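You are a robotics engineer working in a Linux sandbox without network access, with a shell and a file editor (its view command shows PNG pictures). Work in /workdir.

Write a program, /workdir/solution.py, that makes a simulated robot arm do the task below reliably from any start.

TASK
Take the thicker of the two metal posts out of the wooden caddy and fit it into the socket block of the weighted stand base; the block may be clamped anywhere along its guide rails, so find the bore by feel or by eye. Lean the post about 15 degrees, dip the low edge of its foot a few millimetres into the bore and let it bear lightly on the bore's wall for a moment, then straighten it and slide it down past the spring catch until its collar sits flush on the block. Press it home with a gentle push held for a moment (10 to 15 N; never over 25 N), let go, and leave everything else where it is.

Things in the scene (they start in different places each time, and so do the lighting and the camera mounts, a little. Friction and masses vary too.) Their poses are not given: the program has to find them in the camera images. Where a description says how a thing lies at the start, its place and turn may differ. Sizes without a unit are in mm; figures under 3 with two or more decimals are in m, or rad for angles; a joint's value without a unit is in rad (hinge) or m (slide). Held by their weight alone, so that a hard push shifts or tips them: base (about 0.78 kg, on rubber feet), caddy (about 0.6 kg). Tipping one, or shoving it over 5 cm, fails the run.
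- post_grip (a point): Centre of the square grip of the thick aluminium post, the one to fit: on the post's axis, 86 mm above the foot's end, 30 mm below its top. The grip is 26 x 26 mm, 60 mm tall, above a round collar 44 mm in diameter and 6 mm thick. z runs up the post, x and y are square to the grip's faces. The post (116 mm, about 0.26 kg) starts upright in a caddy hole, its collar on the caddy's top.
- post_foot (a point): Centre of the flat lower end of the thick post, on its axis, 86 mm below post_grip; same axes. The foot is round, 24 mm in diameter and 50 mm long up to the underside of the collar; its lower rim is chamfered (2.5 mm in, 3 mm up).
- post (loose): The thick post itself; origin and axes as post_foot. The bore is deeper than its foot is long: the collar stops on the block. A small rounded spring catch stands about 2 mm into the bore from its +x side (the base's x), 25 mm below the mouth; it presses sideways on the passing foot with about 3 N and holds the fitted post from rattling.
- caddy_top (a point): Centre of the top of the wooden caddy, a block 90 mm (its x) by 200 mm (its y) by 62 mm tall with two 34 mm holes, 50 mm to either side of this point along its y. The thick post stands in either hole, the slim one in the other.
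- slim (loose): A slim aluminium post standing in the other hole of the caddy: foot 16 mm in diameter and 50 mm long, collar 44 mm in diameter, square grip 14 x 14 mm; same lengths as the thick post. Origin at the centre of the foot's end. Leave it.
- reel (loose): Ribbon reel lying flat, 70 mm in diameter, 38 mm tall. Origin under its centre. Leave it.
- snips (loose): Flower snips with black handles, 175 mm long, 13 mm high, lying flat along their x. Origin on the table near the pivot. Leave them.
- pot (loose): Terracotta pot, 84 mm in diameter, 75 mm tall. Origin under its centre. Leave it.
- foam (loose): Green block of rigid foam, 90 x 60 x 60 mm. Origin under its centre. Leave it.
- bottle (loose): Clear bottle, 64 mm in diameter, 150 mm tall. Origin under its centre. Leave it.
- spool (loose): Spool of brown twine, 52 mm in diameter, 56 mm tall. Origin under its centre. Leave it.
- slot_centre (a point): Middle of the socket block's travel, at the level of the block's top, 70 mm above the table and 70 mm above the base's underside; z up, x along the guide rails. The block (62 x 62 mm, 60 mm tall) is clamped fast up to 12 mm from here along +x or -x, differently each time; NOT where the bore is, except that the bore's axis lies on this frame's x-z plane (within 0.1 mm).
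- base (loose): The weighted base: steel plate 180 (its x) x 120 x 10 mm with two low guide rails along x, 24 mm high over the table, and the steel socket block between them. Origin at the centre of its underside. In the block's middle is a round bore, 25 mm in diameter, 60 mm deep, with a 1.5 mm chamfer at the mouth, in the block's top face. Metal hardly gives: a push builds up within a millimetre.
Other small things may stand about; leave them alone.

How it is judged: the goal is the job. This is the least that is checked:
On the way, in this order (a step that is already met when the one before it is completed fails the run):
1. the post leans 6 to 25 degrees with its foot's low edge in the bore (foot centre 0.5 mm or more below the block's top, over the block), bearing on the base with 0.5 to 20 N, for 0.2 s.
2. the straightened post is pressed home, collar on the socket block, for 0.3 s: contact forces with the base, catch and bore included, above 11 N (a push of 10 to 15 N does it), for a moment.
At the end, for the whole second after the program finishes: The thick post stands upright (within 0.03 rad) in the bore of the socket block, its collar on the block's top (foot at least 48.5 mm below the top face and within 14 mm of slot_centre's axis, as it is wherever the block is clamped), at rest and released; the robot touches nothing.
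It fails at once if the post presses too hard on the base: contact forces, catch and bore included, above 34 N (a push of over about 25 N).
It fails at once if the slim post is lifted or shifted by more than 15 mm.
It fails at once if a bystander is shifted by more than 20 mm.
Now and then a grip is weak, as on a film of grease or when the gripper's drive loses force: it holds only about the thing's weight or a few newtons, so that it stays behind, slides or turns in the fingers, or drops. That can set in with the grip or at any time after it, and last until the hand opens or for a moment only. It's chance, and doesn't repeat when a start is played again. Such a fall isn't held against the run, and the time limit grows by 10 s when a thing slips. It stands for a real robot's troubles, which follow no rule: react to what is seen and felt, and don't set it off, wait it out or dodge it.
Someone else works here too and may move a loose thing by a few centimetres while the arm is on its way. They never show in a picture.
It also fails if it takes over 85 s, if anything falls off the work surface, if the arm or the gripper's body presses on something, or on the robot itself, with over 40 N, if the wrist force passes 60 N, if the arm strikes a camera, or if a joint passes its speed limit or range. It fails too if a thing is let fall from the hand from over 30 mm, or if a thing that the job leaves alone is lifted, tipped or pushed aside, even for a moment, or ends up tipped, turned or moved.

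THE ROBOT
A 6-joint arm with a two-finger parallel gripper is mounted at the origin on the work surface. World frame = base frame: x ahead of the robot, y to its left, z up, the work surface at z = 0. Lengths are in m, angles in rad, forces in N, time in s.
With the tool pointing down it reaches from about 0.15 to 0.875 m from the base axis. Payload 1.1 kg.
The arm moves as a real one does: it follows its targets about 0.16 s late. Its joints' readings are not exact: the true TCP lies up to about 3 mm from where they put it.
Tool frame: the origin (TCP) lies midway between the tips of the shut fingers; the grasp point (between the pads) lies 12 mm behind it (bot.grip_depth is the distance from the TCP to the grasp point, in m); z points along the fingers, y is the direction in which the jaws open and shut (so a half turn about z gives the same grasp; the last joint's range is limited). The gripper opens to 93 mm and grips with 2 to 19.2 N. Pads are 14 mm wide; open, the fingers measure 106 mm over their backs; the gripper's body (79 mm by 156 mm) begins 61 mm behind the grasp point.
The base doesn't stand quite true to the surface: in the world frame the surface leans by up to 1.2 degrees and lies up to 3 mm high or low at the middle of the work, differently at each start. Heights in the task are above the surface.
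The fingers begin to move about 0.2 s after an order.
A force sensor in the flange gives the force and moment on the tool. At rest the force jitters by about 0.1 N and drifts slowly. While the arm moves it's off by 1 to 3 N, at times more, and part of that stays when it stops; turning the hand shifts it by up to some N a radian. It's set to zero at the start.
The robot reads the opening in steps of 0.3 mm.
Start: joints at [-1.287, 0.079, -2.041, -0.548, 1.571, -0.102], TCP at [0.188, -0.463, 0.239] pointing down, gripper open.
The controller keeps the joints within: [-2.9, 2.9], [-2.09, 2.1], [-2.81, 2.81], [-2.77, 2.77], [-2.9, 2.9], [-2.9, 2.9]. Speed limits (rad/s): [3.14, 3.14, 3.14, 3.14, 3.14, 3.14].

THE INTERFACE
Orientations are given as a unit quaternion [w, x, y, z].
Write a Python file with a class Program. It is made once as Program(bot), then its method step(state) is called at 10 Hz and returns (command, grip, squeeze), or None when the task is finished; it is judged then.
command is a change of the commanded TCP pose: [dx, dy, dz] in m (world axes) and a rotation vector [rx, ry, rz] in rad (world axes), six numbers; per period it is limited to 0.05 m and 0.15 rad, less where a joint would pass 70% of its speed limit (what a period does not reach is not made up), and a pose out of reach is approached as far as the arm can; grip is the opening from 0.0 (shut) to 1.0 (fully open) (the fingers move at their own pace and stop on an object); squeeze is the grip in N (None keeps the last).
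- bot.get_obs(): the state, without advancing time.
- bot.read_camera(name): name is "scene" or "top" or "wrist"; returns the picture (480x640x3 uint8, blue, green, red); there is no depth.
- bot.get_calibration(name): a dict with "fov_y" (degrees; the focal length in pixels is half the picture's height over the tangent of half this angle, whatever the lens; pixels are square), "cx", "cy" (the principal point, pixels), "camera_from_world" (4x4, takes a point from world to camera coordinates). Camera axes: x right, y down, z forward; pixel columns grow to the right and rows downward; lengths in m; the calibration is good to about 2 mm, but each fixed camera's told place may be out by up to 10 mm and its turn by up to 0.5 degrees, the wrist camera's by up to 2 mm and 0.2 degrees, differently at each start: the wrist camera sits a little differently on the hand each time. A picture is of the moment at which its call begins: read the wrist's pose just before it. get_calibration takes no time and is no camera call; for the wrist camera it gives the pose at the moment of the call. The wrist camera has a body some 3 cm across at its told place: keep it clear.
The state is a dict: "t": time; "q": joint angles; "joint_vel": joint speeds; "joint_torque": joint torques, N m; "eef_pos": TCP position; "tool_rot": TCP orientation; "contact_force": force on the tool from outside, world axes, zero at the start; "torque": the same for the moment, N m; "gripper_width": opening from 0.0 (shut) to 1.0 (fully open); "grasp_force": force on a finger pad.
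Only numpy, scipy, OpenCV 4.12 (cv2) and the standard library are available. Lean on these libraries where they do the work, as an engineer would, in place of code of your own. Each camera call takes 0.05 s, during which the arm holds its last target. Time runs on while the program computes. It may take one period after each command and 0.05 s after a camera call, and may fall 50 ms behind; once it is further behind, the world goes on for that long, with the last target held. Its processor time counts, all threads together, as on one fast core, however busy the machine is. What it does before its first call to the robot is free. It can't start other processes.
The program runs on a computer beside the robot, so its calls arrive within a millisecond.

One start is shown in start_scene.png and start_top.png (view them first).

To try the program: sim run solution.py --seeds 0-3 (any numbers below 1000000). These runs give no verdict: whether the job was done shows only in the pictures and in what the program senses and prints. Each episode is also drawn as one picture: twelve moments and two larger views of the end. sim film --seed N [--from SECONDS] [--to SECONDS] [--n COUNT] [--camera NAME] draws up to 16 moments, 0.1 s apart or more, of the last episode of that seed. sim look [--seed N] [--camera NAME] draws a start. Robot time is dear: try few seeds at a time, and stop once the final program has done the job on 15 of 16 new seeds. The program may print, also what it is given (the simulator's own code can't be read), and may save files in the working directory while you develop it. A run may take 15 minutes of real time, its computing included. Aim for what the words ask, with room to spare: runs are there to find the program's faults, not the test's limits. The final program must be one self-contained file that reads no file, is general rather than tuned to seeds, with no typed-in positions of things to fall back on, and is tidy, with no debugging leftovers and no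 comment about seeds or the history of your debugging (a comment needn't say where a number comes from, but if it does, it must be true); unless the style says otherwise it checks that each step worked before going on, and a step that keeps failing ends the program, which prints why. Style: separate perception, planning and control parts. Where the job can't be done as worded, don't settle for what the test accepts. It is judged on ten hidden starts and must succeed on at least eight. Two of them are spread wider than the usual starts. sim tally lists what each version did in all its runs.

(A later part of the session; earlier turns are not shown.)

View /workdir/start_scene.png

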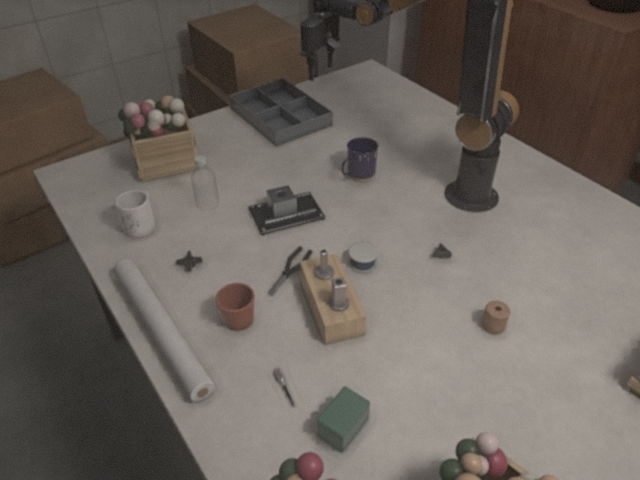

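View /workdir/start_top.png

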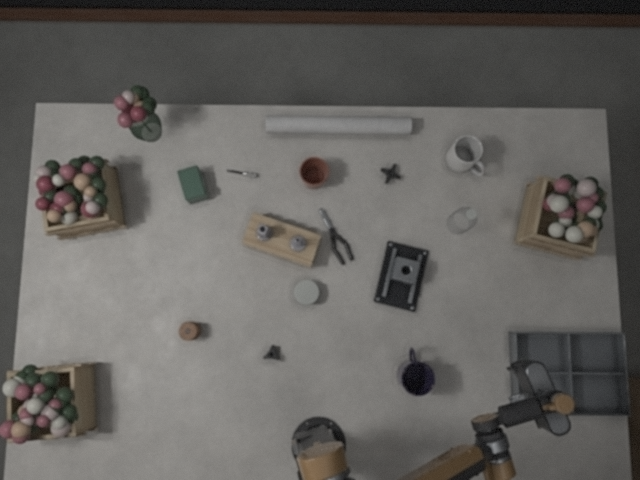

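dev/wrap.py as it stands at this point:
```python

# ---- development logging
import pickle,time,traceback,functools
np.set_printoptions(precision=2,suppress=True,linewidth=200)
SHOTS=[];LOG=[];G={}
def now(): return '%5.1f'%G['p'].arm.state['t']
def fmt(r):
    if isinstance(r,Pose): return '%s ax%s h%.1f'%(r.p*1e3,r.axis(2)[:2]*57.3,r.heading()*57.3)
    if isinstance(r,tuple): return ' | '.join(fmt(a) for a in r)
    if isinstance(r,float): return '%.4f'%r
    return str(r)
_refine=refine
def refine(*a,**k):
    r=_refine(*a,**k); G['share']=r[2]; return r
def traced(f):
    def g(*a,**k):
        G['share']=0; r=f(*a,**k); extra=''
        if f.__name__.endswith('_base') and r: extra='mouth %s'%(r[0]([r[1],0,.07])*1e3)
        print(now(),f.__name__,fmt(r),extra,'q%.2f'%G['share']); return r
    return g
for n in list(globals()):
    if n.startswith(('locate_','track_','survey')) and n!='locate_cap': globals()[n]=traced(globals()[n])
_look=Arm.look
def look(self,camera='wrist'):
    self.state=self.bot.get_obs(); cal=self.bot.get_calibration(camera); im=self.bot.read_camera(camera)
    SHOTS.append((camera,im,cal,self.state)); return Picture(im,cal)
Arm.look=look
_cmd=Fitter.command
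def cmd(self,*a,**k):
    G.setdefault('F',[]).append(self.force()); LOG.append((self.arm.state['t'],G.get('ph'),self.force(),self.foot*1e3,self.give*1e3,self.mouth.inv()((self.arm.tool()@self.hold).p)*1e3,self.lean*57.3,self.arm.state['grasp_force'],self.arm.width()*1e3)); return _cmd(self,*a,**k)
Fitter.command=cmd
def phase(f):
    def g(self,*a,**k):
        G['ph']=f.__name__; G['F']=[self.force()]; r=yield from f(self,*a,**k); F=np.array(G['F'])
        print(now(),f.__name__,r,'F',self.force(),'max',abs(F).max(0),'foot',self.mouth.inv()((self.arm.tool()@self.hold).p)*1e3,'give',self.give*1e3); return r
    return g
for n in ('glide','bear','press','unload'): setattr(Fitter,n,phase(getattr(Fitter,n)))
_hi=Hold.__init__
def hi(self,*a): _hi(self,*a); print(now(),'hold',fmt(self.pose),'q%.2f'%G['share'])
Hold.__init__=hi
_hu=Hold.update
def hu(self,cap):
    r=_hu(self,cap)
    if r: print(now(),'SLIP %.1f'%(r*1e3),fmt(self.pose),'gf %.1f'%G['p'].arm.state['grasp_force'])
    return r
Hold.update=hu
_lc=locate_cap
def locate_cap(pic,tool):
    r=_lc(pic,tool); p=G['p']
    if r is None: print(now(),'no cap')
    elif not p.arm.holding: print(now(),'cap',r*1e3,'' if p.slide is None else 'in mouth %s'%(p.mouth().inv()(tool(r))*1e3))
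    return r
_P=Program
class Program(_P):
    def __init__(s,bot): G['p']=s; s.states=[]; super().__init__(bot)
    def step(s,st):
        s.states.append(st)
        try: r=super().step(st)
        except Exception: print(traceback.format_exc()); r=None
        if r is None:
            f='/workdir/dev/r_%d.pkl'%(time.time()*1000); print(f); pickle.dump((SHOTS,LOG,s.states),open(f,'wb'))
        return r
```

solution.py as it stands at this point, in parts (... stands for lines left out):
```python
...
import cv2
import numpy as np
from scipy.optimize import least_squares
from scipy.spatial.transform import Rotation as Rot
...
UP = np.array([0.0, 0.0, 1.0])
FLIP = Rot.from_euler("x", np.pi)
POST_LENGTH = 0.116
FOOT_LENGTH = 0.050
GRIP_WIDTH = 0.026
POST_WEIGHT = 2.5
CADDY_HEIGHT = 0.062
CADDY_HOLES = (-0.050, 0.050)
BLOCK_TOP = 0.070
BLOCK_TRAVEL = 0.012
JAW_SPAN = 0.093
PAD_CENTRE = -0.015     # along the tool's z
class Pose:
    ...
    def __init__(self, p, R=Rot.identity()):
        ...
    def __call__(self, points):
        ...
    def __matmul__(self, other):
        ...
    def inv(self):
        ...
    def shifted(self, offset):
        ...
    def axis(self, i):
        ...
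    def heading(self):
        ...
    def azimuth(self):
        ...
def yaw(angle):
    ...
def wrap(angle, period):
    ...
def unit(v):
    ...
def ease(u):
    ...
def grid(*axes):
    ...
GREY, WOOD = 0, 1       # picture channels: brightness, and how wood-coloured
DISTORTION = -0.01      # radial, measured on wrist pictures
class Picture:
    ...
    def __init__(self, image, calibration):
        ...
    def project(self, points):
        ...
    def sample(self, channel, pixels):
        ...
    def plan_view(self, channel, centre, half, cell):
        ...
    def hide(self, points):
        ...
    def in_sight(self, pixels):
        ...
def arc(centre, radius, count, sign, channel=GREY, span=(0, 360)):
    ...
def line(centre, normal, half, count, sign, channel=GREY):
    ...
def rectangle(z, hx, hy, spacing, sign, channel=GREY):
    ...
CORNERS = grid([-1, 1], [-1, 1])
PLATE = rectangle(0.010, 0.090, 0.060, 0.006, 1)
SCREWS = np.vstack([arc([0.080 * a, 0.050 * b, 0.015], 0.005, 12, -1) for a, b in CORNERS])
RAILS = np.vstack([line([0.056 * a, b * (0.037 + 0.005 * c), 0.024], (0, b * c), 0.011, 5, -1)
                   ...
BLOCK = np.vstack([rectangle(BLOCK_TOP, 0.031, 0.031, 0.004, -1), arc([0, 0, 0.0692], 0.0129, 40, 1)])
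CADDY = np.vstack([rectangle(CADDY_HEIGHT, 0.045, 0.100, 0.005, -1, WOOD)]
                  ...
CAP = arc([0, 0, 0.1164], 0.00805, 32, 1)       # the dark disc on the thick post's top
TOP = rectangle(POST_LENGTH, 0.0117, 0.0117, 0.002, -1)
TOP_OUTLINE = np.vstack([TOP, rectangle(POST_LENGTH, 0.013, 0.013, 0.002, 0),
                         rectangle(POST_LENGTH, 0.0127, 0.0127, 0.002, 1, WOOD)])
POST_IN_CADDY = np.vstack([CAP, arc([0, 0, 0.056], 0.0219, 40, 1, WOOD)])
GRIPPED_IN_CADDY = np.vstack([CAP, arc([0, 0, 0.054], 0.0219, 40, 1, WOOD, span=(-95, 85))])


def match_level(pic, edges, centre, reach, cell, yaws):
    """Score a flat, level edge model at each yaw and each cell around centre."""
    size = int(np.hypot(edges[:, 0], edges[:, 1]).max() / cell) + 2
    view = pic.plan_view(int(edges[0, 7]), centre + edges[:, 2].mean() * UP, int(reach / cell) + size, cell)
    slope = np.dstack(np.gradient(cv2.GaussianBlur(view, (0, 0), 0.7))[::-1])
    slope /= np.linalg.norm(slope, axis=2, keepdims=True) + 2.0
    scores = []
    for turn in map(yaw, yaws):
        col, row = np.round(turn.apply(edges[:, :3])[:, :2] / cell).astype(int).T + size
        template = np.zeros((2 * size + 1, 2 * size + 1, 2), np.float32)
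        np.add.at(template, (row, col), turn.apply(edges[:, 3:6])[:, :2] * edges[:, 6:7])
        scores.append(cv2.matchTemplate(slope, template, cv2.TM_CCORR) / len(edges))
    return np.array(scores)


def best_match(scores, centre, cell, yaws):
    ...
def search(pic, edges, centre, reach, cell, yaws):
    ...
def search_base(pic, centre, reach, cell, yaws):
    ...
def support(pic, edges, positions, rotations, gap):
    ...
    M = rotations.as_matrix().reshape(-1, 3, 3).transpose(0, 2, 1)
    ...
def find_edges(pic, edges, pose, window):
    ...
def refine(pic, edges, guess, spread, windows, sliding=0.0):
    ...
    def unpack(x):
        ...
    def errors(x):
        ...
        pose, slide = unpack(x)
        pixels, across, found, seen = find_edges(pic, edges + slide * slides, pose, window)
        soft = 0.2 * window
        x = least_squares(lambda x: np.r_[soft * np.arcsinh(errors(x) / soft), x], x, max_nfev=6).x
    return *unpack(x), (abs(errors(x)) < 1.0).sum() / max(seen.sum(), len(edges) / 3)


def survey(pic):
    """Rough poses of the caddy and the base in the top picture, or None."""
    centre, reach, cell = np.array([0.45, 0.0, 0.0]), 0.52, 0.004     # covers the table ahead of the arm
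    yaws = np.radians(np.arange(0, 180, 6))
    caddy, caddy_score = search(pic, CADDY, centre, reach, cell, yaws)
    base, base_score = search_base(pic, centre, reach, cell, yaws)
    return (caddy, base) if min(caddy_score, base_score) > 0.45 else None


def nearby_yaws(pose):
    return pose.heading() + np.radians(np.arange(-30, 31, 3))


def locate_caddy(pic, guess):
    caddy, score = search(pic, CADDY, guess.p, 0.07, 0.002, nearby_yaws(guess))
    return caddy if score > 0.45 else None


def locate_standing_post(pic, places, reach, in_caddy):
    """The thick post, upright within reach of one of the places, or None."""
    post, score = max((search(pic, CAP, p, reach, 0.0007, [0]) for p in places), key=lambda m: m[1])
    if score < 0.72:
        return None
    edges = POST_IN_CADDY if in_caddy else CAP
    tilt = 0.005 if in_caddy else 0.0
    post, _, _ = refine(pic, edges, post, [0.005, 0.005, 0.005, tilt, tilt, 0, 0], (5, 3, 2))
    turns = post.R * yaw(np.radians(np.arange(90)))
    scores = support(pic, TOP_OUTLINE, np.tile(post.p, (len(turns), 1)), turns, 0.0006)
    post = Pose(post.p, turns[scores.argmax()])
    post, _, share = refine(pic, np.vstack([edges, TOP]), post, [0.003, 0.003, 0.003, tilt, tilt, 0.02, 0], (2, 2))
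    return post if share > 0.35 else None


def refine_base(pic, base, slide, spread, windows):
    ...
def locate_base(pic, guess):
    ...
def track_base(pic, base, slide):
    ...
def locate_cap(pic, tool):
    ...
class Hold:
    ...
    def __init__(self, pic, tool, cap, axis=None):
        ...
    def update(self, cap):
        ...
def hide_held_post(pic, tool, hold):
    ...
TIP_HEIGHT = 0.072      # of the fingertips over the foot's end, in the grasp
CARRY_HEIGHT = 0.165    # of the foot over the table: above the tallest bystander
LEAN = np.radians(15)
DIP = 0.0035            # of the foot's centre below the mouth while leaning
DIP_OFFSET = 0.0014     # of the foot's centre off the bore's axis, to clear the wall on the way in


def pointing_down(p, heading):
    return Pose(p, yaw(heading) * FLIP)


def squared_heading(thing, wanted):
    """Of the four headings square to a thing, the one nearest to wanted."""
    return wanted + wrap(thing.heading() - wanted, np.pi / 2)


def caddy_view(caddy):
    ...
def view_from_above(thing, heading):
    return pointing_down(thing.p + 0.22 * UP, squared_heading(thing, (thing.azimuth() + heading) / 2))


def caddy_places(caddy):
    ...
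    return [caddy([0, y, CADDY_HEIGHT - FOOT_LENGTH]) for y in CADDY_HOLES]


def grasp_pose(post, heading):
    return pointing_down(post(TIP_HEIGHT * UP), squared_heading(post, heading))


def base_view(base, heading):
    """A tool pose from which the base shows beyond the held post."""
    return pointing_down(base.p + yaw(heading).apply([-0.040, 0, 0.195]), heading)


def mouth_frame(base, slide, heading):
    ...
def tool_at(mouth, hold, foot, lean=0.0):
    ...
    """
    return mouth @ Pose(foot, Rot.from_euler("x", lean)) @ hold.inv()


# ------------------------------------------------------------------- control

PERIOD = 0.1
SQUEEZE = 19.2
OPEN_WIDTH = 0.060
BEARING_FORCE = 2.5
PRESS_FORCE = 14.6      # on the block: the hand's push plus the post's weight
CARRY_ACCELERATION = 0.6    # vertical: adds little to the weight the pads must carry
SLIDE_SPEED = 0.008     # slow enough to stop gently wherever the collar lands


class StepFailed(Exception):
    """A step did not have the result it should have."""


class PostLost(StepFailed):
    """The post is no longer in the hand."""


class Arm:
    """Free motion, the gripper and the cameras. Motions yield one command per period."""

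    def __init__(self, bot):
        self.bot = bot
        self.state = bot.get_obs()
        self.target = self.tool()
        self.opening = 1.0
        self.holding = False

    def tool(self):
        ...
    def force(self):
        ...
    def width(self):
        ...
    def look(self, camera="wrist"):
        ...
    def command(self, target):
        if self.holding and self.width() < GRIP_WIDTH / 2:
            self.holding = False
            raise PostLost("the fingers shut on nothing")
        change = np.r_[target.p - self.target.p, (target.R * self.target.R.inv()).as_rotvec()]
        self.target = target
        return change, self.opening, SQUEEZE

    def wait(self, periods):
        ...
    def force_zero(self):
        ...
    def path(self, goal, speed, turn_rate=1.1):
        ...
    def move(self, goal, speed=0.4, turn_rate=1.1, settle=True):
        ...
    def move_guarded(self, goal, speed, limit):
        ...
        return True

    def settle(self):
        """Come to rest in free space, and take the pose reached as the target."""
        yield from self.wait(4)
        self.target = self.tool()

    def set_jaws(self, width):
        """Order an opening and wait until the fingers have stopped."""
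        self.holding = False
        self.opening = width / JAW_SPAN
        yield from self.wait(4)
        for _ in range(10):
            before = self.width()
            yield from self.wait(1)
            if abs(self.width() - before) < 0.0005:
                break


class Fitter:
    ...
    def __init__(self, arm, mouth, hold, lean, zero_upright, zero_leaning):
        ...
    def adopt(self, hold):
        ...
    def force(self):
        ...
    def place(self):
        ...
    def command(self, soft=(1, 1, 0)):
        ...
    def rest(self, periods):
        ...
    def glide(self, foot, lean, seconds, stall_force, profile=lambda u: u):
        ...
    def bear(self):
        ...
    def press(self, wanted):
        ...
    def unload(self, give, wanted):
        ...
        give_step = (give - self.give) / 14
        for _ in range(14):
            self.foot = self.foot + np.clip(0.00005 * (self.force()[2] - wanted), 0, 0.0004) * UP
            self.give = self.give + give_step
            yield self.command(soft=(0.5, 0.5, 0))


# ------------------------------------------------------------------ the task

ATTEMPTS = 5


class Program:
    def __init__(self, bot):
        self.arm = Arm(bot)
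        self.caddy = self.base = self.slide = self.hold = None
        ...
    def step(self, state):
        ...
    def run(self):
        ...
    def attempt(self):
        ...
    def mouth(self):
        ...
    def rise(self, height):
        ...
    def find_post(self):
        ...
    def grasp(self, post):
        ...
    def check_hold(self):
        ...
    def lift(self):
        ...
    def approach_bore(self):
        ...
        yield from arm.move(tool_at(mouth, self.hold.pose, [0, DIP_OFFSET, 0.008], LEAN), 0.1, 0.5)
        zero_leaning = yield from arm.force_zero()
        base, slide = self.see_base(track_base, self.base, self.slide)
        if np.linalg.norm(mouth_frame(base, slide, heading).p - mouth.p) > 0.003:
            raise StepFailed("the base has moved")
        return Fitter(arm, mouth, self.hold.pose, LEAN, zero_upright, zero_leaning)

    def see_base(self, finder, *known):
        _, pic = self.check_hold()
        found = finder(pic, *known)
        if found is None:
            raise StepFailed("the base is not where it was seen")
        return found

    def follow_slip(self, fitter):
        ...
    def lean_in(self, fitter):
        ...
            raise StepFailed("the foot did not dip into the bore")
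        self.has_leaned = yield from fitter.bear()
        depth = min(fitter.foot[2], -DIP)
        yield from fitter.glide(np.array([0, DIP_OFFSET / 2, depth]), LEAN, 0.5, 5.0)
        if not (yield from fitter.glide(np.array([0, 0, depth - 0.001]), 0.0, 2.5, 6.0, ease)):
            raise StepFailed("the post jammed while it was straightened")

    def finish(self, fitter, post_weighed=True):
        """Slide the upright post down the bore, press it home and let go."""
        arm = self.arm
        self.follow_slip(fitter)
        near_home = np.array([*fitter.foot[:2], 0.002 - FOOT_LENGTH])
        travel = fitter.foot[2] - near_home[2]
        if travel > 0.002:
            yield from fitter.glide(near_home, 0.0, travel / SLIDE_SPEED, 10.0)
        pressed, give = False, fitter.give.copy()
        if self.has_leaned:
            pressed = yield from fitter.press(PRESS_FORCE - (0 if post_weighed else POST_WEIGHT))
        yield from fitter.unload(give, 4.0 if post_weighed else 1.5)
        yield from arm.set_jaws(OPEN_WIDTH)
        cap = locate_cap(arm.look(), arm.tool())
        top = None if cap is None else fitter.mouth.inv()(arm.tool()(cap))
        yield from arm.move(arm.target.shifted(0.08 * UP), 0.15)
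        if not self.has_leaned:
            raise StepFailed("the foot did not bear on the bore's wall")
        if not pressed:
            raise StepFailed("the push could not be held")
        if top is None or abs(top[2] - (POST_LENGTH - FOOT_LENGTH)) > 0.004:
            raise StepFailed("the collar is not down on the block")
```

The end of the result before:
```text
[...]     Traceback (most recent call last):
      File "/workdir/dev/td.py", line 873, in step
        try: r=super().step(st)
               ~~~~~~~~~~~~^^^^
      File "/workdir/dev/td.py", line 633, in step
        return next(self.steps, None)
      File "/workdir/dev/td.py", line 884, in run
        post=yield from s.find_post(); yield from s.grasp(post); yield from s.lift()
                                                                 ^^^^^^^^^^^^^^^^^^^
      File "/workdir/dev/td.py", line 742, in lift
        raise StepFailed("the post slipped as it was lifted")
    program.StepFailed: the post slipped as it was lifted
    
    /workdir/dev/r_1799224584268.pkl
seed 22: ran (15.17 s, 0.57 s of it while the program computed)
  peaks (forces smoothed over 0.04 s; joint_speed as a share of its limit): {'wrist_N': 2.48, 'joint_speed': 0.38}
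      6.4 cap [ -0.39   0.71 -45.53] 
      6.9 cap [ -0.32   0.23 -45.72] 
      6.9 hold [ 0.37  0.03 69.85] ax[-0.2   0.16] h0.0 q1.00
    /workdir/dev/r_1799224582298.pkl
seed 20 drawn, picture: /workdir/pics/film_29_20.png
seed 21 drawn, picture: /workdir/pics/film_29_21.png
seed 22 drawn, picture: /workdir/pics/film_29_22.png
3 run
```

```bash
cd /workdir; python3 -c "
import pickle,cv2,numpy as np
R=[]
for f in ('dev/r_1799224580901.pkl','dev/r_1799224582298.pkl'):
    sh,_,_=pickle.load(open(f,'rb')); d=cv2.absdiff(sh[0][1],sh[-2][1]); d=cv2.convertScaleAbs(cv2.GaussianBlur(d,(0,0),1),alpha=6)
    R.append(np.hstack([sh[-3][1],sh[-2][1],d]))
    print(sh[0][2]['camera_from_world']-sh[-2][2]['camera_from_world'])
cv2.imwrite('dev/m.png',np.vstack(R))"
```

View /workdir/dev/m.png

```text
[[0. 0. 0. 0.]
 [0. 0. 0. 0.]
 [0. 0. 0. 0.]
 [0. 0. 0. 0.]]
[[0. 0. 0. 0.]
 [0. 0. 0. 0.]
 [0. 0. 0. 0.]
 [0. 0. 0. 0.]]
```

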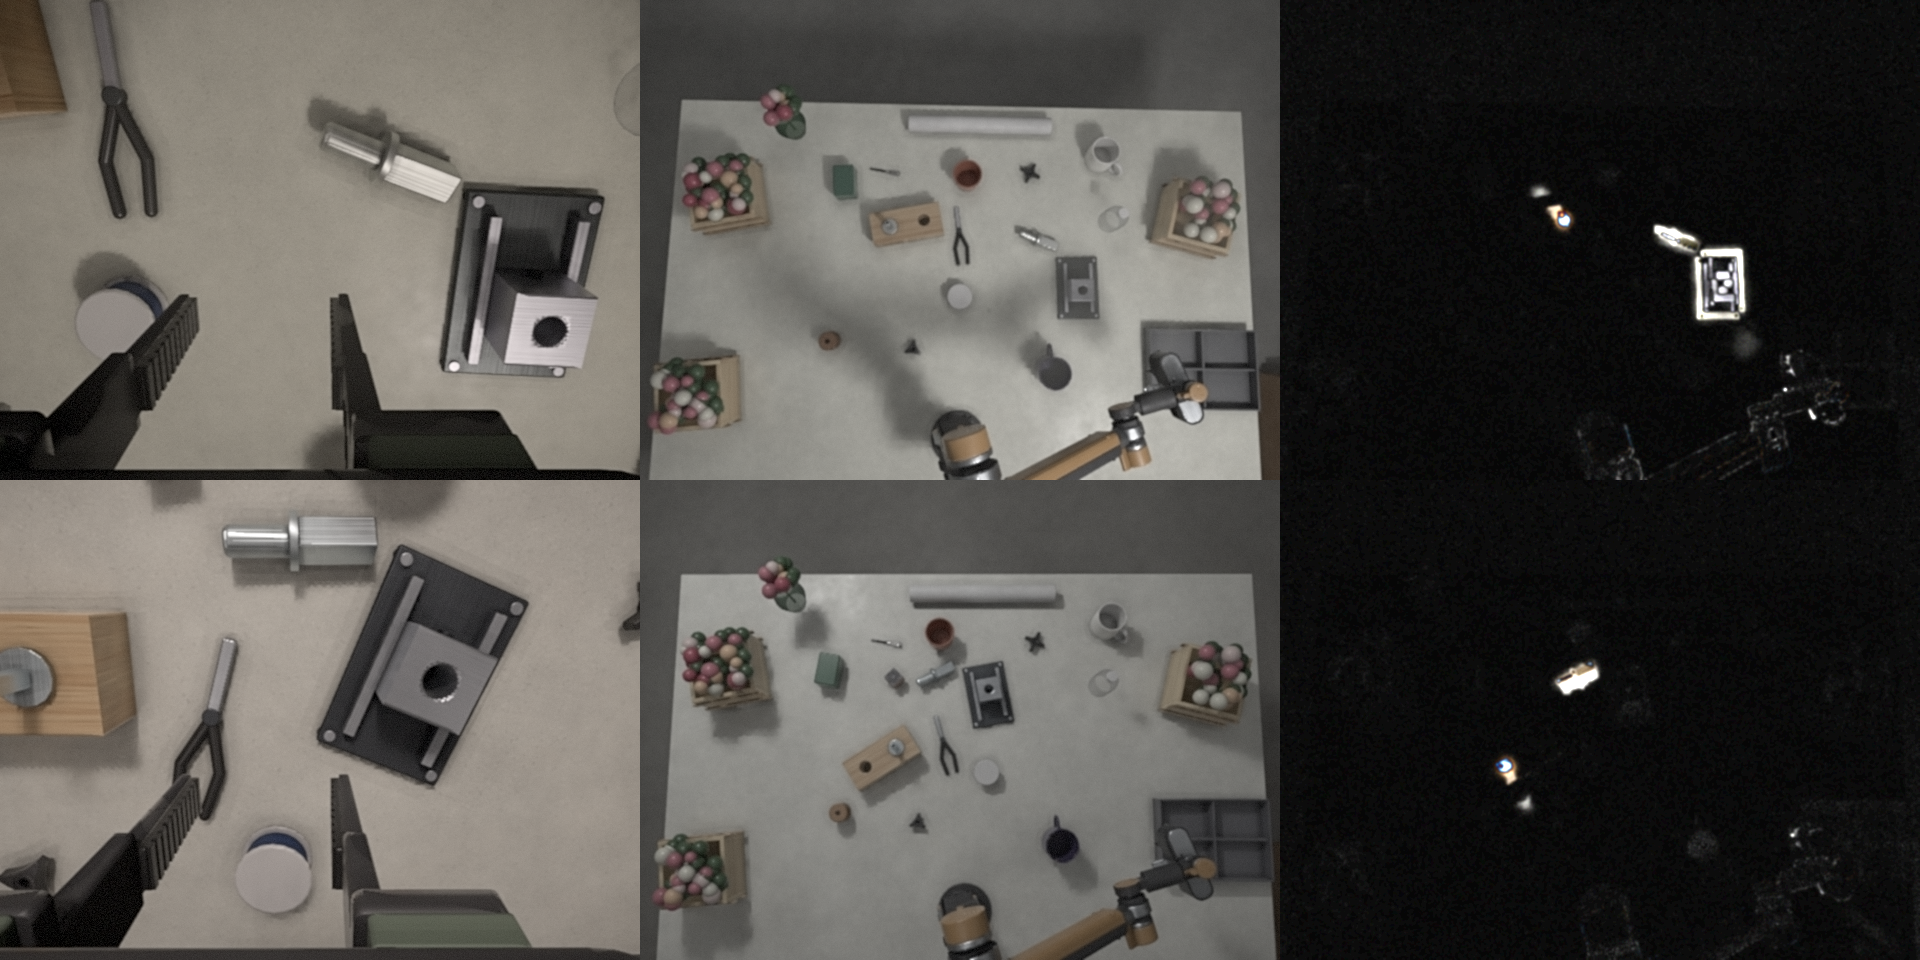

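```bash
cd /workdir; python3 - <<'E'
s=open('solution.py').read()
s=s.replace('''def match_level(''','''def lying_post_edges():
    """The fallen post from above: x runs from the collar to the top end, which lies lowest."""
    rows = []
    for side in (-1, 1):
        rows += [line([-0.027, 0.012 * side, 0], (0, side), 0.020, 8, 0),
                 line([0.033, 0.013 * side, 0.006], (0, side), 0.026, 10, 0),
                 line([0, 0.022 * side, 0], (0, side), 0.002, 3, 0)]
        rows += [line([0.003 * end, 0.018 * side, 0.006], (end, 0), 0.003, 4, 0) for end in (-1, 1)]
    rows += [line([-0.053, 0, 0.004], (-1, 0), 0.007, 8, 0), line([0.063, 0, 0.008], (1, 0), 0.010, 10, 0)]
    edges = np.vstack(rows)
    edges[:, 2] += 0.022 - 0.148 * edges[:, 0]
    return edges


LYING_POST = lying_post_edges()


def match_level(''',1)
s=s.replace('''    centre, reach, cell = np.array([0.45, 0.0, 0.0]), 0.52, 0.004     # covers the table ahead of the arm
    yaws = np.radians(np.arange(0, 180, 6))
    caddy, caddy_score = search(pic, CADDY, centre, reach, cell, yaws)
    base, base_score = search_base(pic, centre, reach, cell, yaws)
''','''    yaws = np.radians(np.arange(0, 180, 6))
    caddy, caddy_score = search(pic, CADDY, *WORKSPACE, yaws)
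    base, base_score = search_base(pic, *WORKSPACE, yaws)
''')
s=s.replace("def survey(","WORKSPACE = np.array([0.45, 0.0, 0.0]), 0.52, 0.004     # centre, reach and cell of the search from above\n\n\ndef survey(")
s=s.replace('''def nearby_yaws''','''def locate_change(before, after, ignored):
    """The rough pose of a post-sized change between two top pictures, or None.

    ignored lists the (pose, half length, half width) of things whose changes don't count.
    """
    centre, reach, cell = WORKSPACE
    half = int(reach / cell)
    old, new = (pic.plan_view(GREY, centre + 0.02 * UP, half, cell) for pic in (before, after))
    change = np.clip(abs(new - old * np.median(new / (old + 1e-3))) / 8 - 0.4, 0, 1)
    ticks = np.arange(-half, half + 1) * cell
    cells = grid(ticks, ticks, [0])
    for thing, *size in ignored:
        change[(abs(thing.inv()(cells + centre)[:, :2]) < size).all(1).reshape(change.shape)] = 0
    yaws = np.radians(np.arange(0, 180, 10))
    near = grid(ticks[half - 16:half + 17], ticks[half - 16:half + 17], [0])
    scores = []
    for turn in map(yaw, yaws):
        bar = (abs(turn.inv().apply(near)[:, :2]) < [0.058, 0.017]).all(1).reshape(33, 33)
        scores.append(cv2.filter2D(change, -1, bar / bar.sum()))
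    pose, score = best_match(np.array(scores), centre, cell, yaws)
    return pose if score > 0.4 else None


def locate_lying_post(pic, guess):
    """The fallen post near the guess (which may be end for end), or None."""
    pose, score = guess, 0.0
    for shifts, turns in ((np.arange(-32, 33, 2), np.r_[-20:21:4, 160:201:4]), (np.arange(-3, 3.1, 0.5), np.r_[-4:5])):
        places = pose.p + grid(shifts, shifts, [0]) / 1000
        turns = yaw(pose.heading() + np.radians(turns))
        scores = np.array([support(pic, LYING_POST, places, turn, 0.0012) for turn in turns])
        k, i = np.unravel_index(scores.argmax(), scores.shape)
        pose, score = Pose(places[i], turns[k]), scores.max()
    return pose if score > 0.4 else None


def nearby_yaws''')
open('solution.py','w').write(s)
E
cat > dev/t10.py <<'E'
import sys,pickle,glob,time; sys.path.insert(0,'.')
from solution import *
ims=[]
for f in ('dev/r_1799224580901.pkl','dev/r_1799224582298.pkl'):
    sh,_,_=pickle.load(open(f,'rb')); a,b=Picture(*sh[0][1:3]),Picture(*sh[-2][1:3]); c0,b0=survey(a); c1,b1=survey(b); t=time.time()
    P=locate_change(a,b,[(c0,.06,.115),(c1,.06,.115),(b0,.1,.07),(b1,.1,.07)]); print(P.p,P.heading(),time.time()-t)
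    pic=Picture(*sh[-3][1:3]); t=time.time(); L=locate_lying_post(pic,P); print(L.p,L.heading(),time.time()-t,support(pic,LYING_POST,L.p[None],L.R,.0012))
    sh_=grid(np.arange(-15,16),np.arange(-15,16),[0])/1000; print('flip',max(support(pic,LYING_POST,L.p+sh_,L.R*yaw(np.pi+d),.0012).max() for d in np.radians([-4,-2,0,2,4])))
    u=pic.project(L.p).round(); im=cv2.resize(cv2.getRectSubPix(sh[-3][1],(221,221),tuple(u)),None,fx=4,fy=4,interpolation=cv2.INTER_CUBIC)
    for w in pic.project(L(LYING_POST[:,:3])): cv2.circle(im,tuple(((w-u+110.5)*4).astype(int)),2,(0,255,0))
    ims.append(im)
cv2.imwrite('dev/m.png',np.hstack(ims))
E
python3 dev/t10.py
```

View /workdir/dev/m.png

```text
[ 0.57  -0.224  0.   ] 1.3962634015954636 0.07519173622131348
[ 0.568 -0.21   0.   ] 1.2740903539558606 0.0996701717376709 [0.57334553]
flip 0.5553029885589483
[0.638 0.072 0.   ] 2.0943951023931953 0.07275247573852539
[0.6245 0.0725 0.    ] -1.0471975511965985 0.11208939552307129 [0.65207757]
flip 0.592428604736516
```

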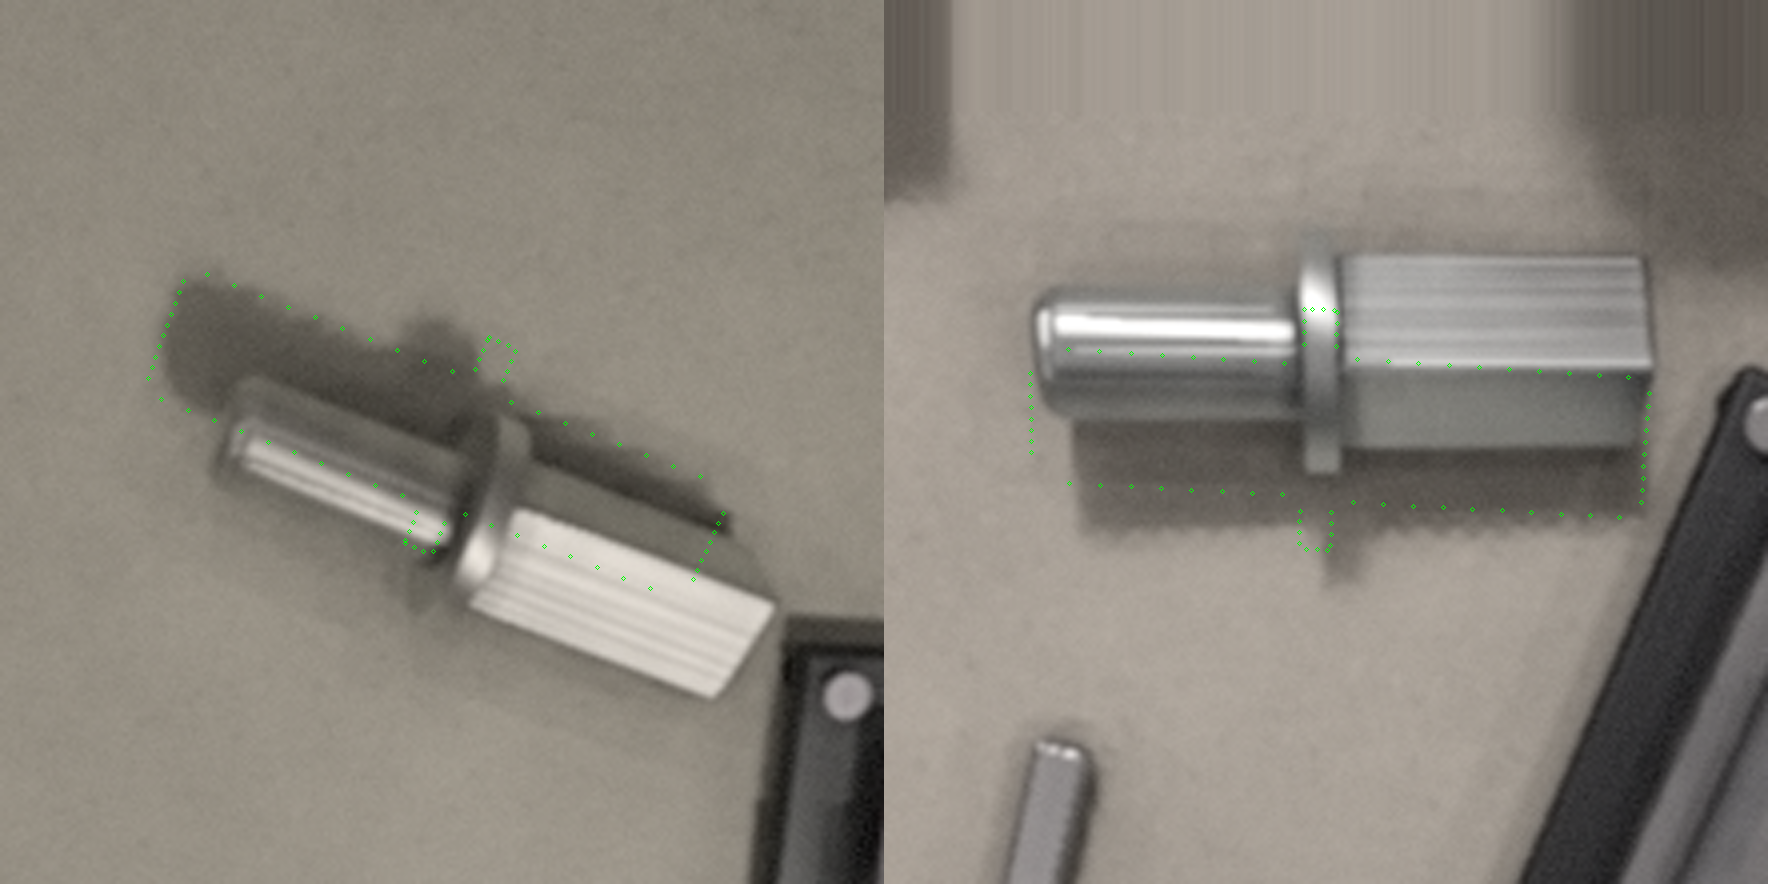

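```bash
cd /workdir; python3 - <<'E'
s=open('solution.py').read()
a=s.index("def lying_post_edges"); b=s.index("def match_level")
s=s[:a]+'''def lying_post_edges():
    """The fallen post from above: x runs from the collar to the top end, which lies lowest."""
    rows = [line([-0.053, 0, 0.004], (-1, 0), 0.007, 8, 0), line([0.063, 0, 0.011], (1, 0), 0.010, 10, 0)]
    a = np.radians(np.linspace(-80, 80, 16))
    for side in (-1, 1):
        rim = line([0.003 * side, 0, 0], (side, 0), 0, len(a), 0)
        rim[:, 1], rim[:, 2] = 0.021 * np.sin(a), 0.021 * np.cos(a)
        rows += [rim, line([0, 0.022 * side, 0], (0, side), 0.002, 3, 0),
                 line([-0.027, 0.012 * side, 0], (0, side), 0.020, 8, 0),
                 line([0.033, 0.013 * side, 0.010], (0, side), 0.026, 8, 0)]
    edges = np.vstack(rows)
    edges[:, :3] = Pose([0, 0, 0.022], Rot.from_euler("y", 0.148))(edges[:, :3])
    return edges


LYING_POST = lying_post_edges()


'''+s[b:]
a=s.index("def locate_lying_post"); b=s.index("def nearby_yaws")
s=s[:a]+'''def locate_lying_post(pics, guess):
    """The fallen post near the guess (which may be end for end), or None.

    Pictures from two sides tell the post from its shadow.
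    """
    pose, score = guess, 0.0
    for shifts, heights, turns, gap in ((np.arange(-32, 33, 2), [-3, 3], np.r_[-18:19:3, 162:199:3], 0.001),
                                        (np.arange(-3, 3.1, 0.6), np.arange(-6, 7, 2), np.r_[-3:4], 0.0006)):
        places = pose.p + grid(shifts, shifts, heights) / 1000
        turns = yaw(pose.heading() + np.radians(turns))
        scores = np.array([np.mean([support(pic, LYING_POST, places, turn, gap) for pic in pics], 0) for turn in turns])
        k, i = np.unravel_index(scores.argmax(), scores.shape)
        pose, score = Pose(places[i], turns[k]), scores.max()
    return pose if score > 0.35 else None


'''+s[b:]
s=s.replace('''def base_view(''','''def lying_views(post, heading):
    """Tool poses that put the wrist camera over the fallen post, a little to either side."""
    heading += wrap(post.heading() - heading, np.pi)
    return [pointing_down(post.p + yaw(heading).apply([-0.050, y, 0.17]), heading) for y in (-0.065, 0.020)]


def pivot_pose(lying, heading, angle, reach):
    """The tool pose while the fallen post, pinched near its top, is turned up about its foot's rim.

    angle is the elevation of the pinch as seen from the rim, reach its distance from it.
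    """
    pinch = lying([RIM_X + reach * np.cos(angle), 0, reach * np.sin(angle)])
    return pointing_down(pinch + PINCH_DEPTH * -UP, heading)


def base_view(''')
s=s.replace("\n\n\ndef pointing_down",'''
RIM_X = -0.052          # where the fallen post's foot meets the table, from its collar
PINCH_REACH = 0.098     # from there to the pinch
PINCH_DEPTH = 0.012     # of the fingertips below the pinch
PIVOT_ANGLES = np.radians([9.5, 95.5])      # lying and upright


def pointing_down''')
s=s.replace("pinch + PINCH_DEPTH * -UP","pinch - PINCH_DEPTH * UP")
s=s.replace("SQUEEZE = 19.2\n","SQUEEZE = 19.2\nPINCH_SQUEEZE = 5.0     # carries the post but lets it turn\n")
s=s.replace("        self.opening = 1.0\n","        self.opening, self.squeeze = 1.0, SQUEEZE\n").replace("return change, self.opening, SQUEEZE","return change, self.opening, self.squeeze")
s=s.replace('''    def set_jaws(self, width):''','''    def set_jaws(self, width, squeeze=SQUEEZE):''').replace("        self.opening = width / JAW_SPAN\n","        self.opening, self.squeeze = width / JAW_SPAN, squeeze\n")
s=s.replace('''# ------------------------------------------------------------------ the task
''','''def stand_up(arm, lying):
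    """Pinch the fallen post near its top and swing it upright on its foot; returns where it stands."""
    heading = arm.target.heading() + wrap(lying.heading() - arm.target.heading(), np.pi)
    first, last = PIVOT_ANGLES
    pinch = pivot_pose(lying, heading, first, PINCH_REACH)
    arm.opening = 0.052 / JAW_SPAN
    yield from arm.move(pinch.shifted(0.14 * UP), 0.25)
    if not (yield from arm.move_guarded(pinch.shifted(0.008 * UP), 0.08, 4.0)):
        raise StepFailed("there is no room for the hand at the fallen post")
    yield from arm.move_guarded(pinch.shifted(-0.012 * UP), 0.012, 2.5)       # feels for the table
    lying = Pose([*lying.p[:2], arm.target.p[2] - 0.001], lying.R)
    yield from arm.move(pivot_pose(lying, heading, first, PINCH_REACH), 0.05)
    zero = yield from arm.force_zero()
    yield from arm.set_jaws(0.0)
    yield from arm.wait(3)
    if abs(arm.width() - GRIP_WIDTH) > 0.0013:
        raise StepFailed("the fingers did not shut on the fallen post's grip")
    yield from arm.set_jaws(0.0, PINCH_SQUEEZE)
    reach = PINCH_REACH
    for share in ease(np.minimum(np.arange(1, 46) / 40, 1)):
        angle = first + share * (last - first)
        if angle > np.radians(55):      # from here on its own weight won't keep the foot down
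            reach += np.clip(0.0002 * (arm.force()[2] - zero[2] - 2.0), -0.0006, 0.0006)
        yield arm.command(pivot_pose(lying, heading, angle, reach))
    yield from arm.set_jaws(OPEN_WIDTH)
    return np.array([*arm.target.p[:2], lying.p[2]])


# ------------------------------------------------------------------ the task
''')
a=s.index("ATTEMPTS = 5")
s=s[:a]+'''ATTEMPTS = 7
IN_CADDY, IN_BORE, ON_TABLE = "in the caddy", "in the bore", "on the table"


class Program:
    def __init__(self, bot):
        self.arm = Arm(bot)
        self.home = self.arm.target
        self.first_picture = self.caddy = self.base = self.hold = None
        self.slide = 0.0
        self.up = UP                # the table's normal
        self.table_spot = None      # where the post was stood up after a fall
        self.stands = IN_CADDY      # where the post last stood
        self.has_leaned = False
        self.steps = self.run()

    def step(self, state):
        self.arm.state = state
        return next(self.steps, None)

    def run(self):
        for _ in range(ATTEMPTS):
            try:
                yield from self.attempt()
                print("The post is fitted.")
                return
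            except StepFailed as failure:
                print(f"At {self.arm.state['t']:.1f} s: {failure}.")
        print(f"Giving up after {ATTEMPTS} failed attempts.")

    def attempt(self):
        """Take the job from wherever the last attempt left it to its end."""
        if self.first_picture is None:
            self.first_picture = self.look_from_above()
        if not self.arm.holding:
            post = yield from self.find_post()
            yield from self.grasp(post)
            if self.stands == IN_BORE and self.has_leaned:
                zero = yield from self.arm.force_zero()
                fitter = Fitter(self.arm, self.mouth(), self.hold.pose, 0.0, zero, zero)
                return (yield from self.finish(fitter, weight_in_zero=0.0))
            self.has_leaned = False
            yield from self.lift()
        fitter = yield from self.approach_bore()
        yield from self.lean_in(fitter)
        yield from self.finish(fitter, weight_in_zero=POST_WEIGHT)

    def look_from_above(self):
        pic = self.arm.look("top")
        found = survey(pic)
        if found is None:
            raise StepFailed("the caddy and the base are not both in the top picture")
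        self.caddy = found[0]
        if self.base is None or np.linalg.norm((found[1].p - self.base.p)[:2]) > 0.03:
            self.base = found[1]
        return pic

    def mouth(self):
        return mouth_frame(self.base, self.slide, self.arm.target.heading())

    def rise(self, height):
        target = self.arm.target
        if target.p[2] < height:
            yield from self.arm.move(target.shifted((height - target.p[2]) * UP), 0.25, settle=False)

    def find_post(self):
        """Find the post, standing it up if it has fallen. It is most likely below the hand."""
        arm = self.arm
        if arm.width() < OPEN_WIDTH - 0.005:
            yield from arm.set_jaws(OPEN_WIDTH)
        places = [IN_CADDY, IN_BORE, ON_TABLE]
        if self.hold is not None:
            distance = {IN_CADDY: np.linalg.norm((arm.target.p - self.caddy.p)[:2]) - 0.08,
                        IN_BORE: np.linalg.norm((arm.target.p - self.base.p)[:2]) - 0.03, ON_TABLE: 0.0}
            places.sort(key=distance.get)
        looks = {IN_CADDY: self.look_in_caddy, IN_BORE: self.look_in_bore, ON_TABLE: self.look_on_table}
        for place in places:
            post = yield from looks[place]()
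            if post is not None:
                self.stands = place
                return post
        raise StepFailed("the post is not to be found")

    def look_in_caddy(self):
        yield from self.rise(TRAVEL_HEIGHT)
        yield from self.arm.move(caddy_view(self.caddy))
        pic = self.arm.look()
        self.caddy = locate_caddy(pic, self.caddy) or self.caddy
        return locate_standing_post(pic, caddy_places(self.caddy), 0.016, in_caddy=True)

    def look_in_bore(self):
        yield from self.rise(TRAVEL_HEIGHT)
        yield from self.arm.move(view_from_above(self.base, self.arm.target.heading()))
        places = [self.mouth()(-depth * UP) for depth in (FOOT_LENGTH, 0.035, 0.020)]
        return locate_standing_post(self.arm.look(), places, 0.016)

    def look_on_table(self):
        arm = self.arm
        if self.table_spot is None:
            yield from self.rise(TRAVEL_HEIGHT)
            yield from arm.move(self.home, 0.6)
            ignored = [(self.base, 0.10, 0.07), (self.caddy, 0.06, 0.115)]
            pic = self.look_from_above()
            rough = locate_change(self.first_picture, pic, ignored + [(self.base, 0.10, 0.07)])
            if rough is None:
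                return None
            views, pics = lying_views(rough, rough.azimuth()), []
            yield from arm.move(Pose([*views[0].p[:2], arm.target.p[2]], views[0].R), 0.6, settle=False)
            for view in views:
                yield from arm.move(view, 0.25)
                pics.append(arm.look())
            post = locate_standing_post(pics[-1], [rough.p], 0.06)
            if post is not None:
                return post
            lying = locate_lying_post(pics, rough)
            if lying is None:
                return None
            self.table_spot = yield from stand_up(arm, lying)
        spot, self.table_spot = Pose(self.table_spot), None
        yield from self.rise(spot.p[2] + 0.15)
        yield from arm.settle()
        return locate_standing_post(arm.look(), [spot.p], 0.03)

    def grasp(self, post):
        arm = self.arm
        heading = (post.azimuth() + arm.target.heading()) / 2
        for _ in range(3):
            grasp = grasp_pose(post, heading)
            yield from arm.move(grasp.shifted(0.062 * UP), 0.3)
            post = locate_standing_post(arm.look(), [post.p], 0.05, self.stands == IN_CADDY)
            if post is None:
                raise StepFailed("the post is not where it was seen")
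            heading = grasp.heading()
            if np.linalg.norm((post.p - grasp.p)[:2]) < 0.008:
                break
        arm.opening = OPEN_WIDTH / JAW_SPAN
        if not (yield from arm.move_guarded(grasp_pose(post, heading), 0.1, 8.0)):
            raise StepFailed("the hand met something on its way down to the post")
        cap = locate_cap(arm.look(), arm.tool())
        if cap is None or max(abs(cap[:2])) > 0.005:
            raise StepFailed("the post is not midway between the open fingers")
        yield from arm.set_jaws(0.0)
        pic = arm.look()
        cap = locate_cap(pic, arm.tool())
        if cap is None or abs(arm.width() - GRIP_WIDTH) > 0.002:
            raise StepFailed("the fingers did not shut squarely on the post's grip")
        self.hold = Hold(pic, arm.tool(), cap, None if self.stands == IN_CADDY else self.up)
        self.up = (arm.tool() @ self.hold.pose).axis(2)
        arm.holding = True

    def check_hold(self):
        """Look at the post in the hand; returns how far it has slipped and the picture."""
        pic, tool = self.arm.look(), self.arm.tool()
        cap = locate_cap(pic, tool)
        if cap is None:
            self.arm.holding = False
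            raise StepFailed("the post is no longer between the fingers")
        slip = self.hold.update(cap)
        hide_held_post(pic, tool, self.hold.pose)
        return slip, pic

    def lift(self):
        """Draw the post up, checking the grip while it can still be set back."""
        arm = self.arm
        start = arm.target
        clear = 0.065 if self.stands == IN_BORE else CARRY_HEIGHT - (start @ self.hold.pose).p[2]
        if self.stands == ON_TABLE:
            self.table_spot = (start @ self.hold.pose).p
        for height, speed in ((0.025, 0.08), (clear, 0.25)):
            yield from arm.move(start.shifted(height * self.up), speed)
            slip, _ = self.check_hold()
            if slip > 0.002:
                yield from arm.move_guarded(start.shifted(min(slip, height) * self.up), 0.06, 5.0)
                yield from arm.set_jaws(OPEN_WIDTH)
                raise StepFailed("the post slipped as it was lifted")
        self.table_spot = None

    def approach_bore(self):
        """Find the bore and hold the post leaning just above it; returns a Fitter."""
        arm = self.arm
        heading = squared_heading(self.base, (self.base.azimuth() + arm.target.heading()) / 2)
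        view = base_view(self.base, heading)
        yield from self.rise(view.p[2])
        yield from arm.move(Pose([*view.p[:2], arm.target.p[2]], view.R), settle=False)
        yield from arm.move(view, 0.2)
        self.base, self.slide = self.see_base(locate_base, self.base)
        above = tool_at(self.mouth(), self.hold.pose, [0, 0, 0.012])
        if not (yield from arm.move_guarded(above, 0.15, 6.0)):
            raise StepFailed("the post met something above the block")
        zero_upright = yield from arm.force_zero()
        self.base, self.slide = self.see_base(track_base, self.base, self.slide)
        self.up = self.base.axis(2)
        mouth = mouth_frame(self.base, self.slide, heading)
        yield from arm.move(tool_at(mouth, self.hold.pose, [0, DIP_OFFSET, 0.008], LEAN), 0.1, 0.5)
        zero_leaning = yield from arm.force_zero()
        base, slide = self.see_base(track_base, self.base, self.slide)
        if np.linalg.norm(mouth_frame(base, slide, heading).p - mouth.p) > 0.003:
            raise StepFailed("the base has moved")
        return Fitter(arm, mouth, self.hold.pose, LEAN, zero_upright, zero_leaning)

'''+s[s.index("    def see_base"):]
s=s.replace("def finish(self, fitter, post_weighed=True):","def finish(self, fitter, weight_in_zero):").replace("PRESS_FORCE - (0 if post_weighed else POST_WEIGHT)","PUSH + weight_in_zero").replace("4.0 if post_weighed else 1.5","1.5 + weight_in_zero")
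s=s.replace('''press it home and let go."""''','''press it home and let go.

        weight_in_zero is how much of the post's weight the hand carried when
        the force was zeroed; the block takes that over on top of the push.
        """''')
s=s.replace("PRESS_FORCE = 14.6      # on the block: the hand's push plus the post's weight","PUSH = 12.0")
s=s.replace('''class PostLost(StepFailed):
    """The post is no longer in the hand."""


''','').replace('PostLost("the fingers shut on nothing")','StepFailed("the post has left the fingers")')
s=s.replace("places, reach, in_caddy):","places, reach, in_caddy=False):")
s=s.replace("LEAN = np","TRAVEL_HEIGHT = 0.22    # of the empty hand's fingertips\nLEAN = np").replace("thing.p + 0.22 * UP","thing.p + TRAVEL_HEIGHT * UP")
open('solution.py','w').write(s)
w=open('dev/wrap.py').read().replace("'' if p.slide is None else","'' if not p.has_leaned else")
open('dev/wrap.py','w').write(w)
E
cat > dev/drop.py <<'E'

_P2=Program
class Program(_P2):
    dropped=False
    def approach_bore(s):
        if not s.dropped:
            s.dropped=True
            goal=Pose([*s.base.p[:2],s.arm.target.p[2]],s.arm.target.R); P=s.arm.path(goal,.4); n=int(len(P)*np.random.uniform(.25,.6))
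            for i,p in enumerate(P[:n+3]):
                if i==n: s.arm.holding=False; s.arm.opening=.5
                yield s.arm.command(p)
            raise StepFailed('INJECTED DROP')
        return (yield from super().approach_bore())
E
cat solution.py dev/wrap.py dev/drop.py > dev/td.py; sim run dev/td.py --seeds 22-24 | grep -v "track_\|printed\|glide"
```

```text
seed 22: stopped at 95.01 s: out of time (95.01 s, 6.44 s of it while the program computed)
  peaks (forces smoothed over 0.04 s; joint_speed as a share of its limit): {'wrist_N': 18.8, 'joint_speed': 0.45}
      0.0 survey [418. 228.   0.] ax[0. 0.] h30.0 | [602. -68.   0.] ax[0. 0.] h12.0  q0.00
      3.8 locate_caddy [420. 232.   0.] ax[0. 0.] h33.0  q0.00
      3.8 locate_standing_post [393.04 273.4    6.7 ] ax[-0.01  0.13] h30.9  q0.88
      4.8 locate_standing_post [392.41 272.38   6.23] ax[-0.13 -0.2 ] h32.5  q0.85
      6.3 cap [ -0.39   0.74 -45.5 ] 
      6.8 cap [ -0.39   0.23 -45.63] 
      6.8 hold [ 0.27 -0.01 70.  ] ax[-0.2   0.16] h0.0 q1.00
    At 10.6 s: INJECTED DROP.
     13.9 survey [414. 228.   0.] ax[0. 0.] h30.0 | [602. -68.   0.] ax[0. 0.] h12.0  q0.00
     13.9 locate_change [578.  48.   0.] ax[0. 0.] h150.0  q0.00
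     18.1 locate_standing_post None  q0.00
     18.1 locate_lying_post [584.   64.6  -7. ] ax[ 0. -0.] h-51.0  q0.00
     33.0 locate_standing_post None  q0.00
     35.4 locate_standing_post None  q0.00
     37.3 locate_caddy [404. 248.   0.] ax[0. 0.] h36.0  q0.00
     37.3 locate_standing_post None  q0.00
    At 37.3 s: the post is not to be found.
     38.0 locate_caddy [404. 248.   0.] ax[0. 0.] h36.0  q0.00
     38.0 locate_standing_post None  q0.00
     41.0 survey [398. 244.   0.] ax[0. 0.] h36.0 | [602. -68.   0.] ax[0. 0.] h12.0  q0.00
     41.0 locate_change [574. 140.   0.] ax[0. 0.] h100.0  q0.00
     47.6 locate_standing_post None  q0.00
     47.6 locate_lying_post [594.6 162.6  -1. ] ax[ 0. -0.] h-76.0  q0.00
     62.6 locate_standing_post None  q0.00
     65.8 locate_standing_post None  q0.00
    At 65.8 s: the post is not to be found.
     66.5 locate_standing_post None  q0.00
     69.0 survey [398. 244.   0.] ax[0. 0.] h36.0 | [602. -68.   0.] ax[0. 0.] h12.0  q0.00
     69.0 locate_change [554. 216.   0.] ax[0. 0.] h110.0  q0.00
     75.9 locate_standing_post None  q0.00
     75.9 locate_lying_post [578. 238.  -3.] ax[ 0. -0.] h-71.0  q0.00
    At 79.9 s: there is no room for the hand at the fallen post.
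     86.2 survey [398. 244.   0.] ax[0. 0.] h36.0 | [602. -68.   0.] ax[0. 0.] h12.0  q0.00
     86.2 locate_change [554. 216.   0.] ax[0. 0.] h110.0  q0.00
     93.1 locate_standing_post None  q0.00
     93.1 locate_lying_post [578. 238.  -3.] ax[ 0. -0.] h-71.0  q0.00
seed 23: stopped at 85.00 s: out of time (85.0 s, 5.62 s of it while the program computed)
  peaks (forces smoothed over 0.04 s; joint_speed as a share of its limit): {'wrist_N': 18.44, 'joint_speed': 0.56}; upsets: ['base was moved 27 mm at 9.5 s']
      0.0 survey [ 418. -196.    0.] ax[0. 0.] h156.0 | [498. 336.   0.] ax[0. 0.] h156.0  q0.00
      2.4 locate_caddy [ 422. -190.    0.] ax[0. 0.] h153.0  q0.00
      2.4 locate_standing_post [ 443.59 -145.65   16.89] ax[-0.12  0.22] h49.1  q0.79
      3.4 locate_standing_post [ 442.63 -145.1    15.91] ax[-0.26  0.3 ] h48.2  q0.78
      4.9 cap [ -1.64   0.19 -42.79] 
      5.4 cap [ -1.46  -0.23 -43.13] 
      5.4 hold [ 1.35  0.11 71.43] ax[-0.89 -0.03] h-0.0 q1.00
    At 9.3 s: INJECTED DROP.
     12.0 survey [ 418. -196.    0.] ax[0. 0.] h156.0 | [522. 352.   0.] ax[0. 0.] h156.0  q0.00
     12.0 locate_change [ -70. -520.    0.] ax[0. 0.] h90.0  q0.00
     15.4 locate_standing_post None  q0.00
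     15.4 locate_lying_post None  q0.00
     20.8 locate_standing_post None  q0.00
     23.4 locate_caddy [ 422. -188.    0.] ax[0. 0.] h153.0  q0.00
     23.4 locate_standing_post None  q0.00
    At 23.4 s: the post is not to be found.
     24.1 locate_caddy [ 422. -188.    0.] ax[0. 0.] h153.0  q0.00
     24.1 locate_standing_post None  q0.00
     25.6 survey [ 418. -196.    0.] ax[0. 0.] h156.0 | [522. 352.   0.] ax[0. 0.] h156.0  q0.00
     25.6 locate_change [486. 208.   0.] ax[0. 0.] h100.0  q0.00
     32.2 locate_standing_post None  q0.00
     32.2 locate_lying_post [499.  230.6   3. ] ax[0. 0.] h79.0  q0.00
     47.9 locate_standing_post None  q0.00
     49.5 locate_standing_post None  q0.00
    At 49.5 s: the post is not to be found.
     50.3 locate_standing_post None  q0.00
     54.2 survey [ 418. -196.    0.] ax[0. 0.] h156.0 | [522. 352.   0.] ax[0. 0.] h156.0  q0.00
     54.2 locate_change [470. 160.   0.] ax[0. 0.] h80.0  q0.00
     60.4 locate_standing_post None  q0.00
     60.4 locate_lying_post [485.2 152.   -1. ] ax[0. 0.] h81.0  q0.00
     75.5 locate_standing_post None  q0.00
     78.9 locate_caddy [ 422. -188.    0.] ax[0. 0.] h153.0  q0.00
     78.9 locate_standing_post None  q0.00
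    At 78.9 s: the post is not to be found.
     79.7 locate_caddy [ 422. -188.    0.] ax[0. 0.] h153.0  q0.00
     79.7 locate_standing_post None  q0.00
     81.1 survey [ 418. -196.    0.] ax[0. 0.] h156.0 | [522. 352.   0.] ax[0. 0.] h156.0  q0.00
     81.1 locate_change [458.  84.   0.] ax[0. 0.] h80.0  q0.00
seed 24: stopped at 63.55 s: the arm or the gripper's body pressed on something with over 40 N (63.55 s, 4.06 s of it while the program computed)
  peaks (forces smoothed over 0.04 s; joint_speed as a share of its limit): {'wrist_N': 48.27, 'joint_speed': 0.6}; upsets: ['base was moved 35 mm at 2.2 s']
      0.0 survey [526. 292.   0.] ax[0. 0.] h174.0 | [ 438. -108.    0.] ax[0. 0.] h0.0  q0.00
      4.2 locate_caddy [534. 286.   0.] ax[0. 0.] h174.0  q0.00
      4.2 locate_standing_post [531.58 236.02  13.99] ax[-0.22 -0.68] h8.5  q0.88
      5.2 locate_standing_post [532.59 235.72  14.17] ax[-0.57 -0.77] h7.1  q0.77
      6.7 cap [ -2.61   0.15 -42.2 ] 
      7.2 cap [ -2.49  -1.61 -42.69] 
      7.2 hold [ 1.18 -2.69 71.55] ax[-1.21  0.73] h0.0 q1.00
    At 10.6 s: INJECTED DROP.
     13.3 survey [522. 292.   0.] ax[0. 0.] h174.0 | [ 410. -124.    0.] ax[0. 0.] h0.0  q0.00
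     13.3 locate_change [478.  20.   0.] ax[0. 0.] h80.0  q0.00
     19.5 locate_standing_post None  q0.00
     19.5 locate_lying_post [501.2  20.   -3. ] ax[ 0. -0.] h-92.0  q0.00
    At 27.8 s: the fingers did not shut on the fallen post's grip.
     34.0 survey [522. 292.   0.] ax[0. 0.] h174.0 | [ 410. -124.    0.] ax[0. 0.] h0.0  q0.00
     34.0 locate_change [478.  12.   0.] ax[0. 0.] h100.0  q0.00
     38.0 locate_standing_post None  q0.00
     38.0 locate_lying_post [487.   17.4  -3. ] ax[ 0. -0.] h-71.0  q0.00
     52.9 locate_standing_post None  q0.00
     55.6 locate_standing_post None  q0.00
     57.7 locate_caddy [534. 286.   0.] ax[0. 0.] h174.0  q0.00
     57.7 locate_standing_post None  q0.00
    At 57.7 s: the post is not to be found.
     58.5 locate_caddy [534. 286.   0.] ax[0. 0.] h174.0  q0.00
     58.5 locate_standing_post None  q0.00
     61.0 survey [522. 292.   0.] ax[0. 0.] h174.0 | [ 410. -124.    0.] ax[0. 0.] h0.0  q0.00
     61.0 locate_change [-70.   8.   0.] ax[0. 0.] h0.0  q0.00
seed 22 drawn, picture: /workdir/pics/film_32_22.png
seed 23 drawn, picture: /workdir/pics/film_32_23.png
seed 24 drawn, picture: /workdir/pics/film_32_24.png
3 run
```

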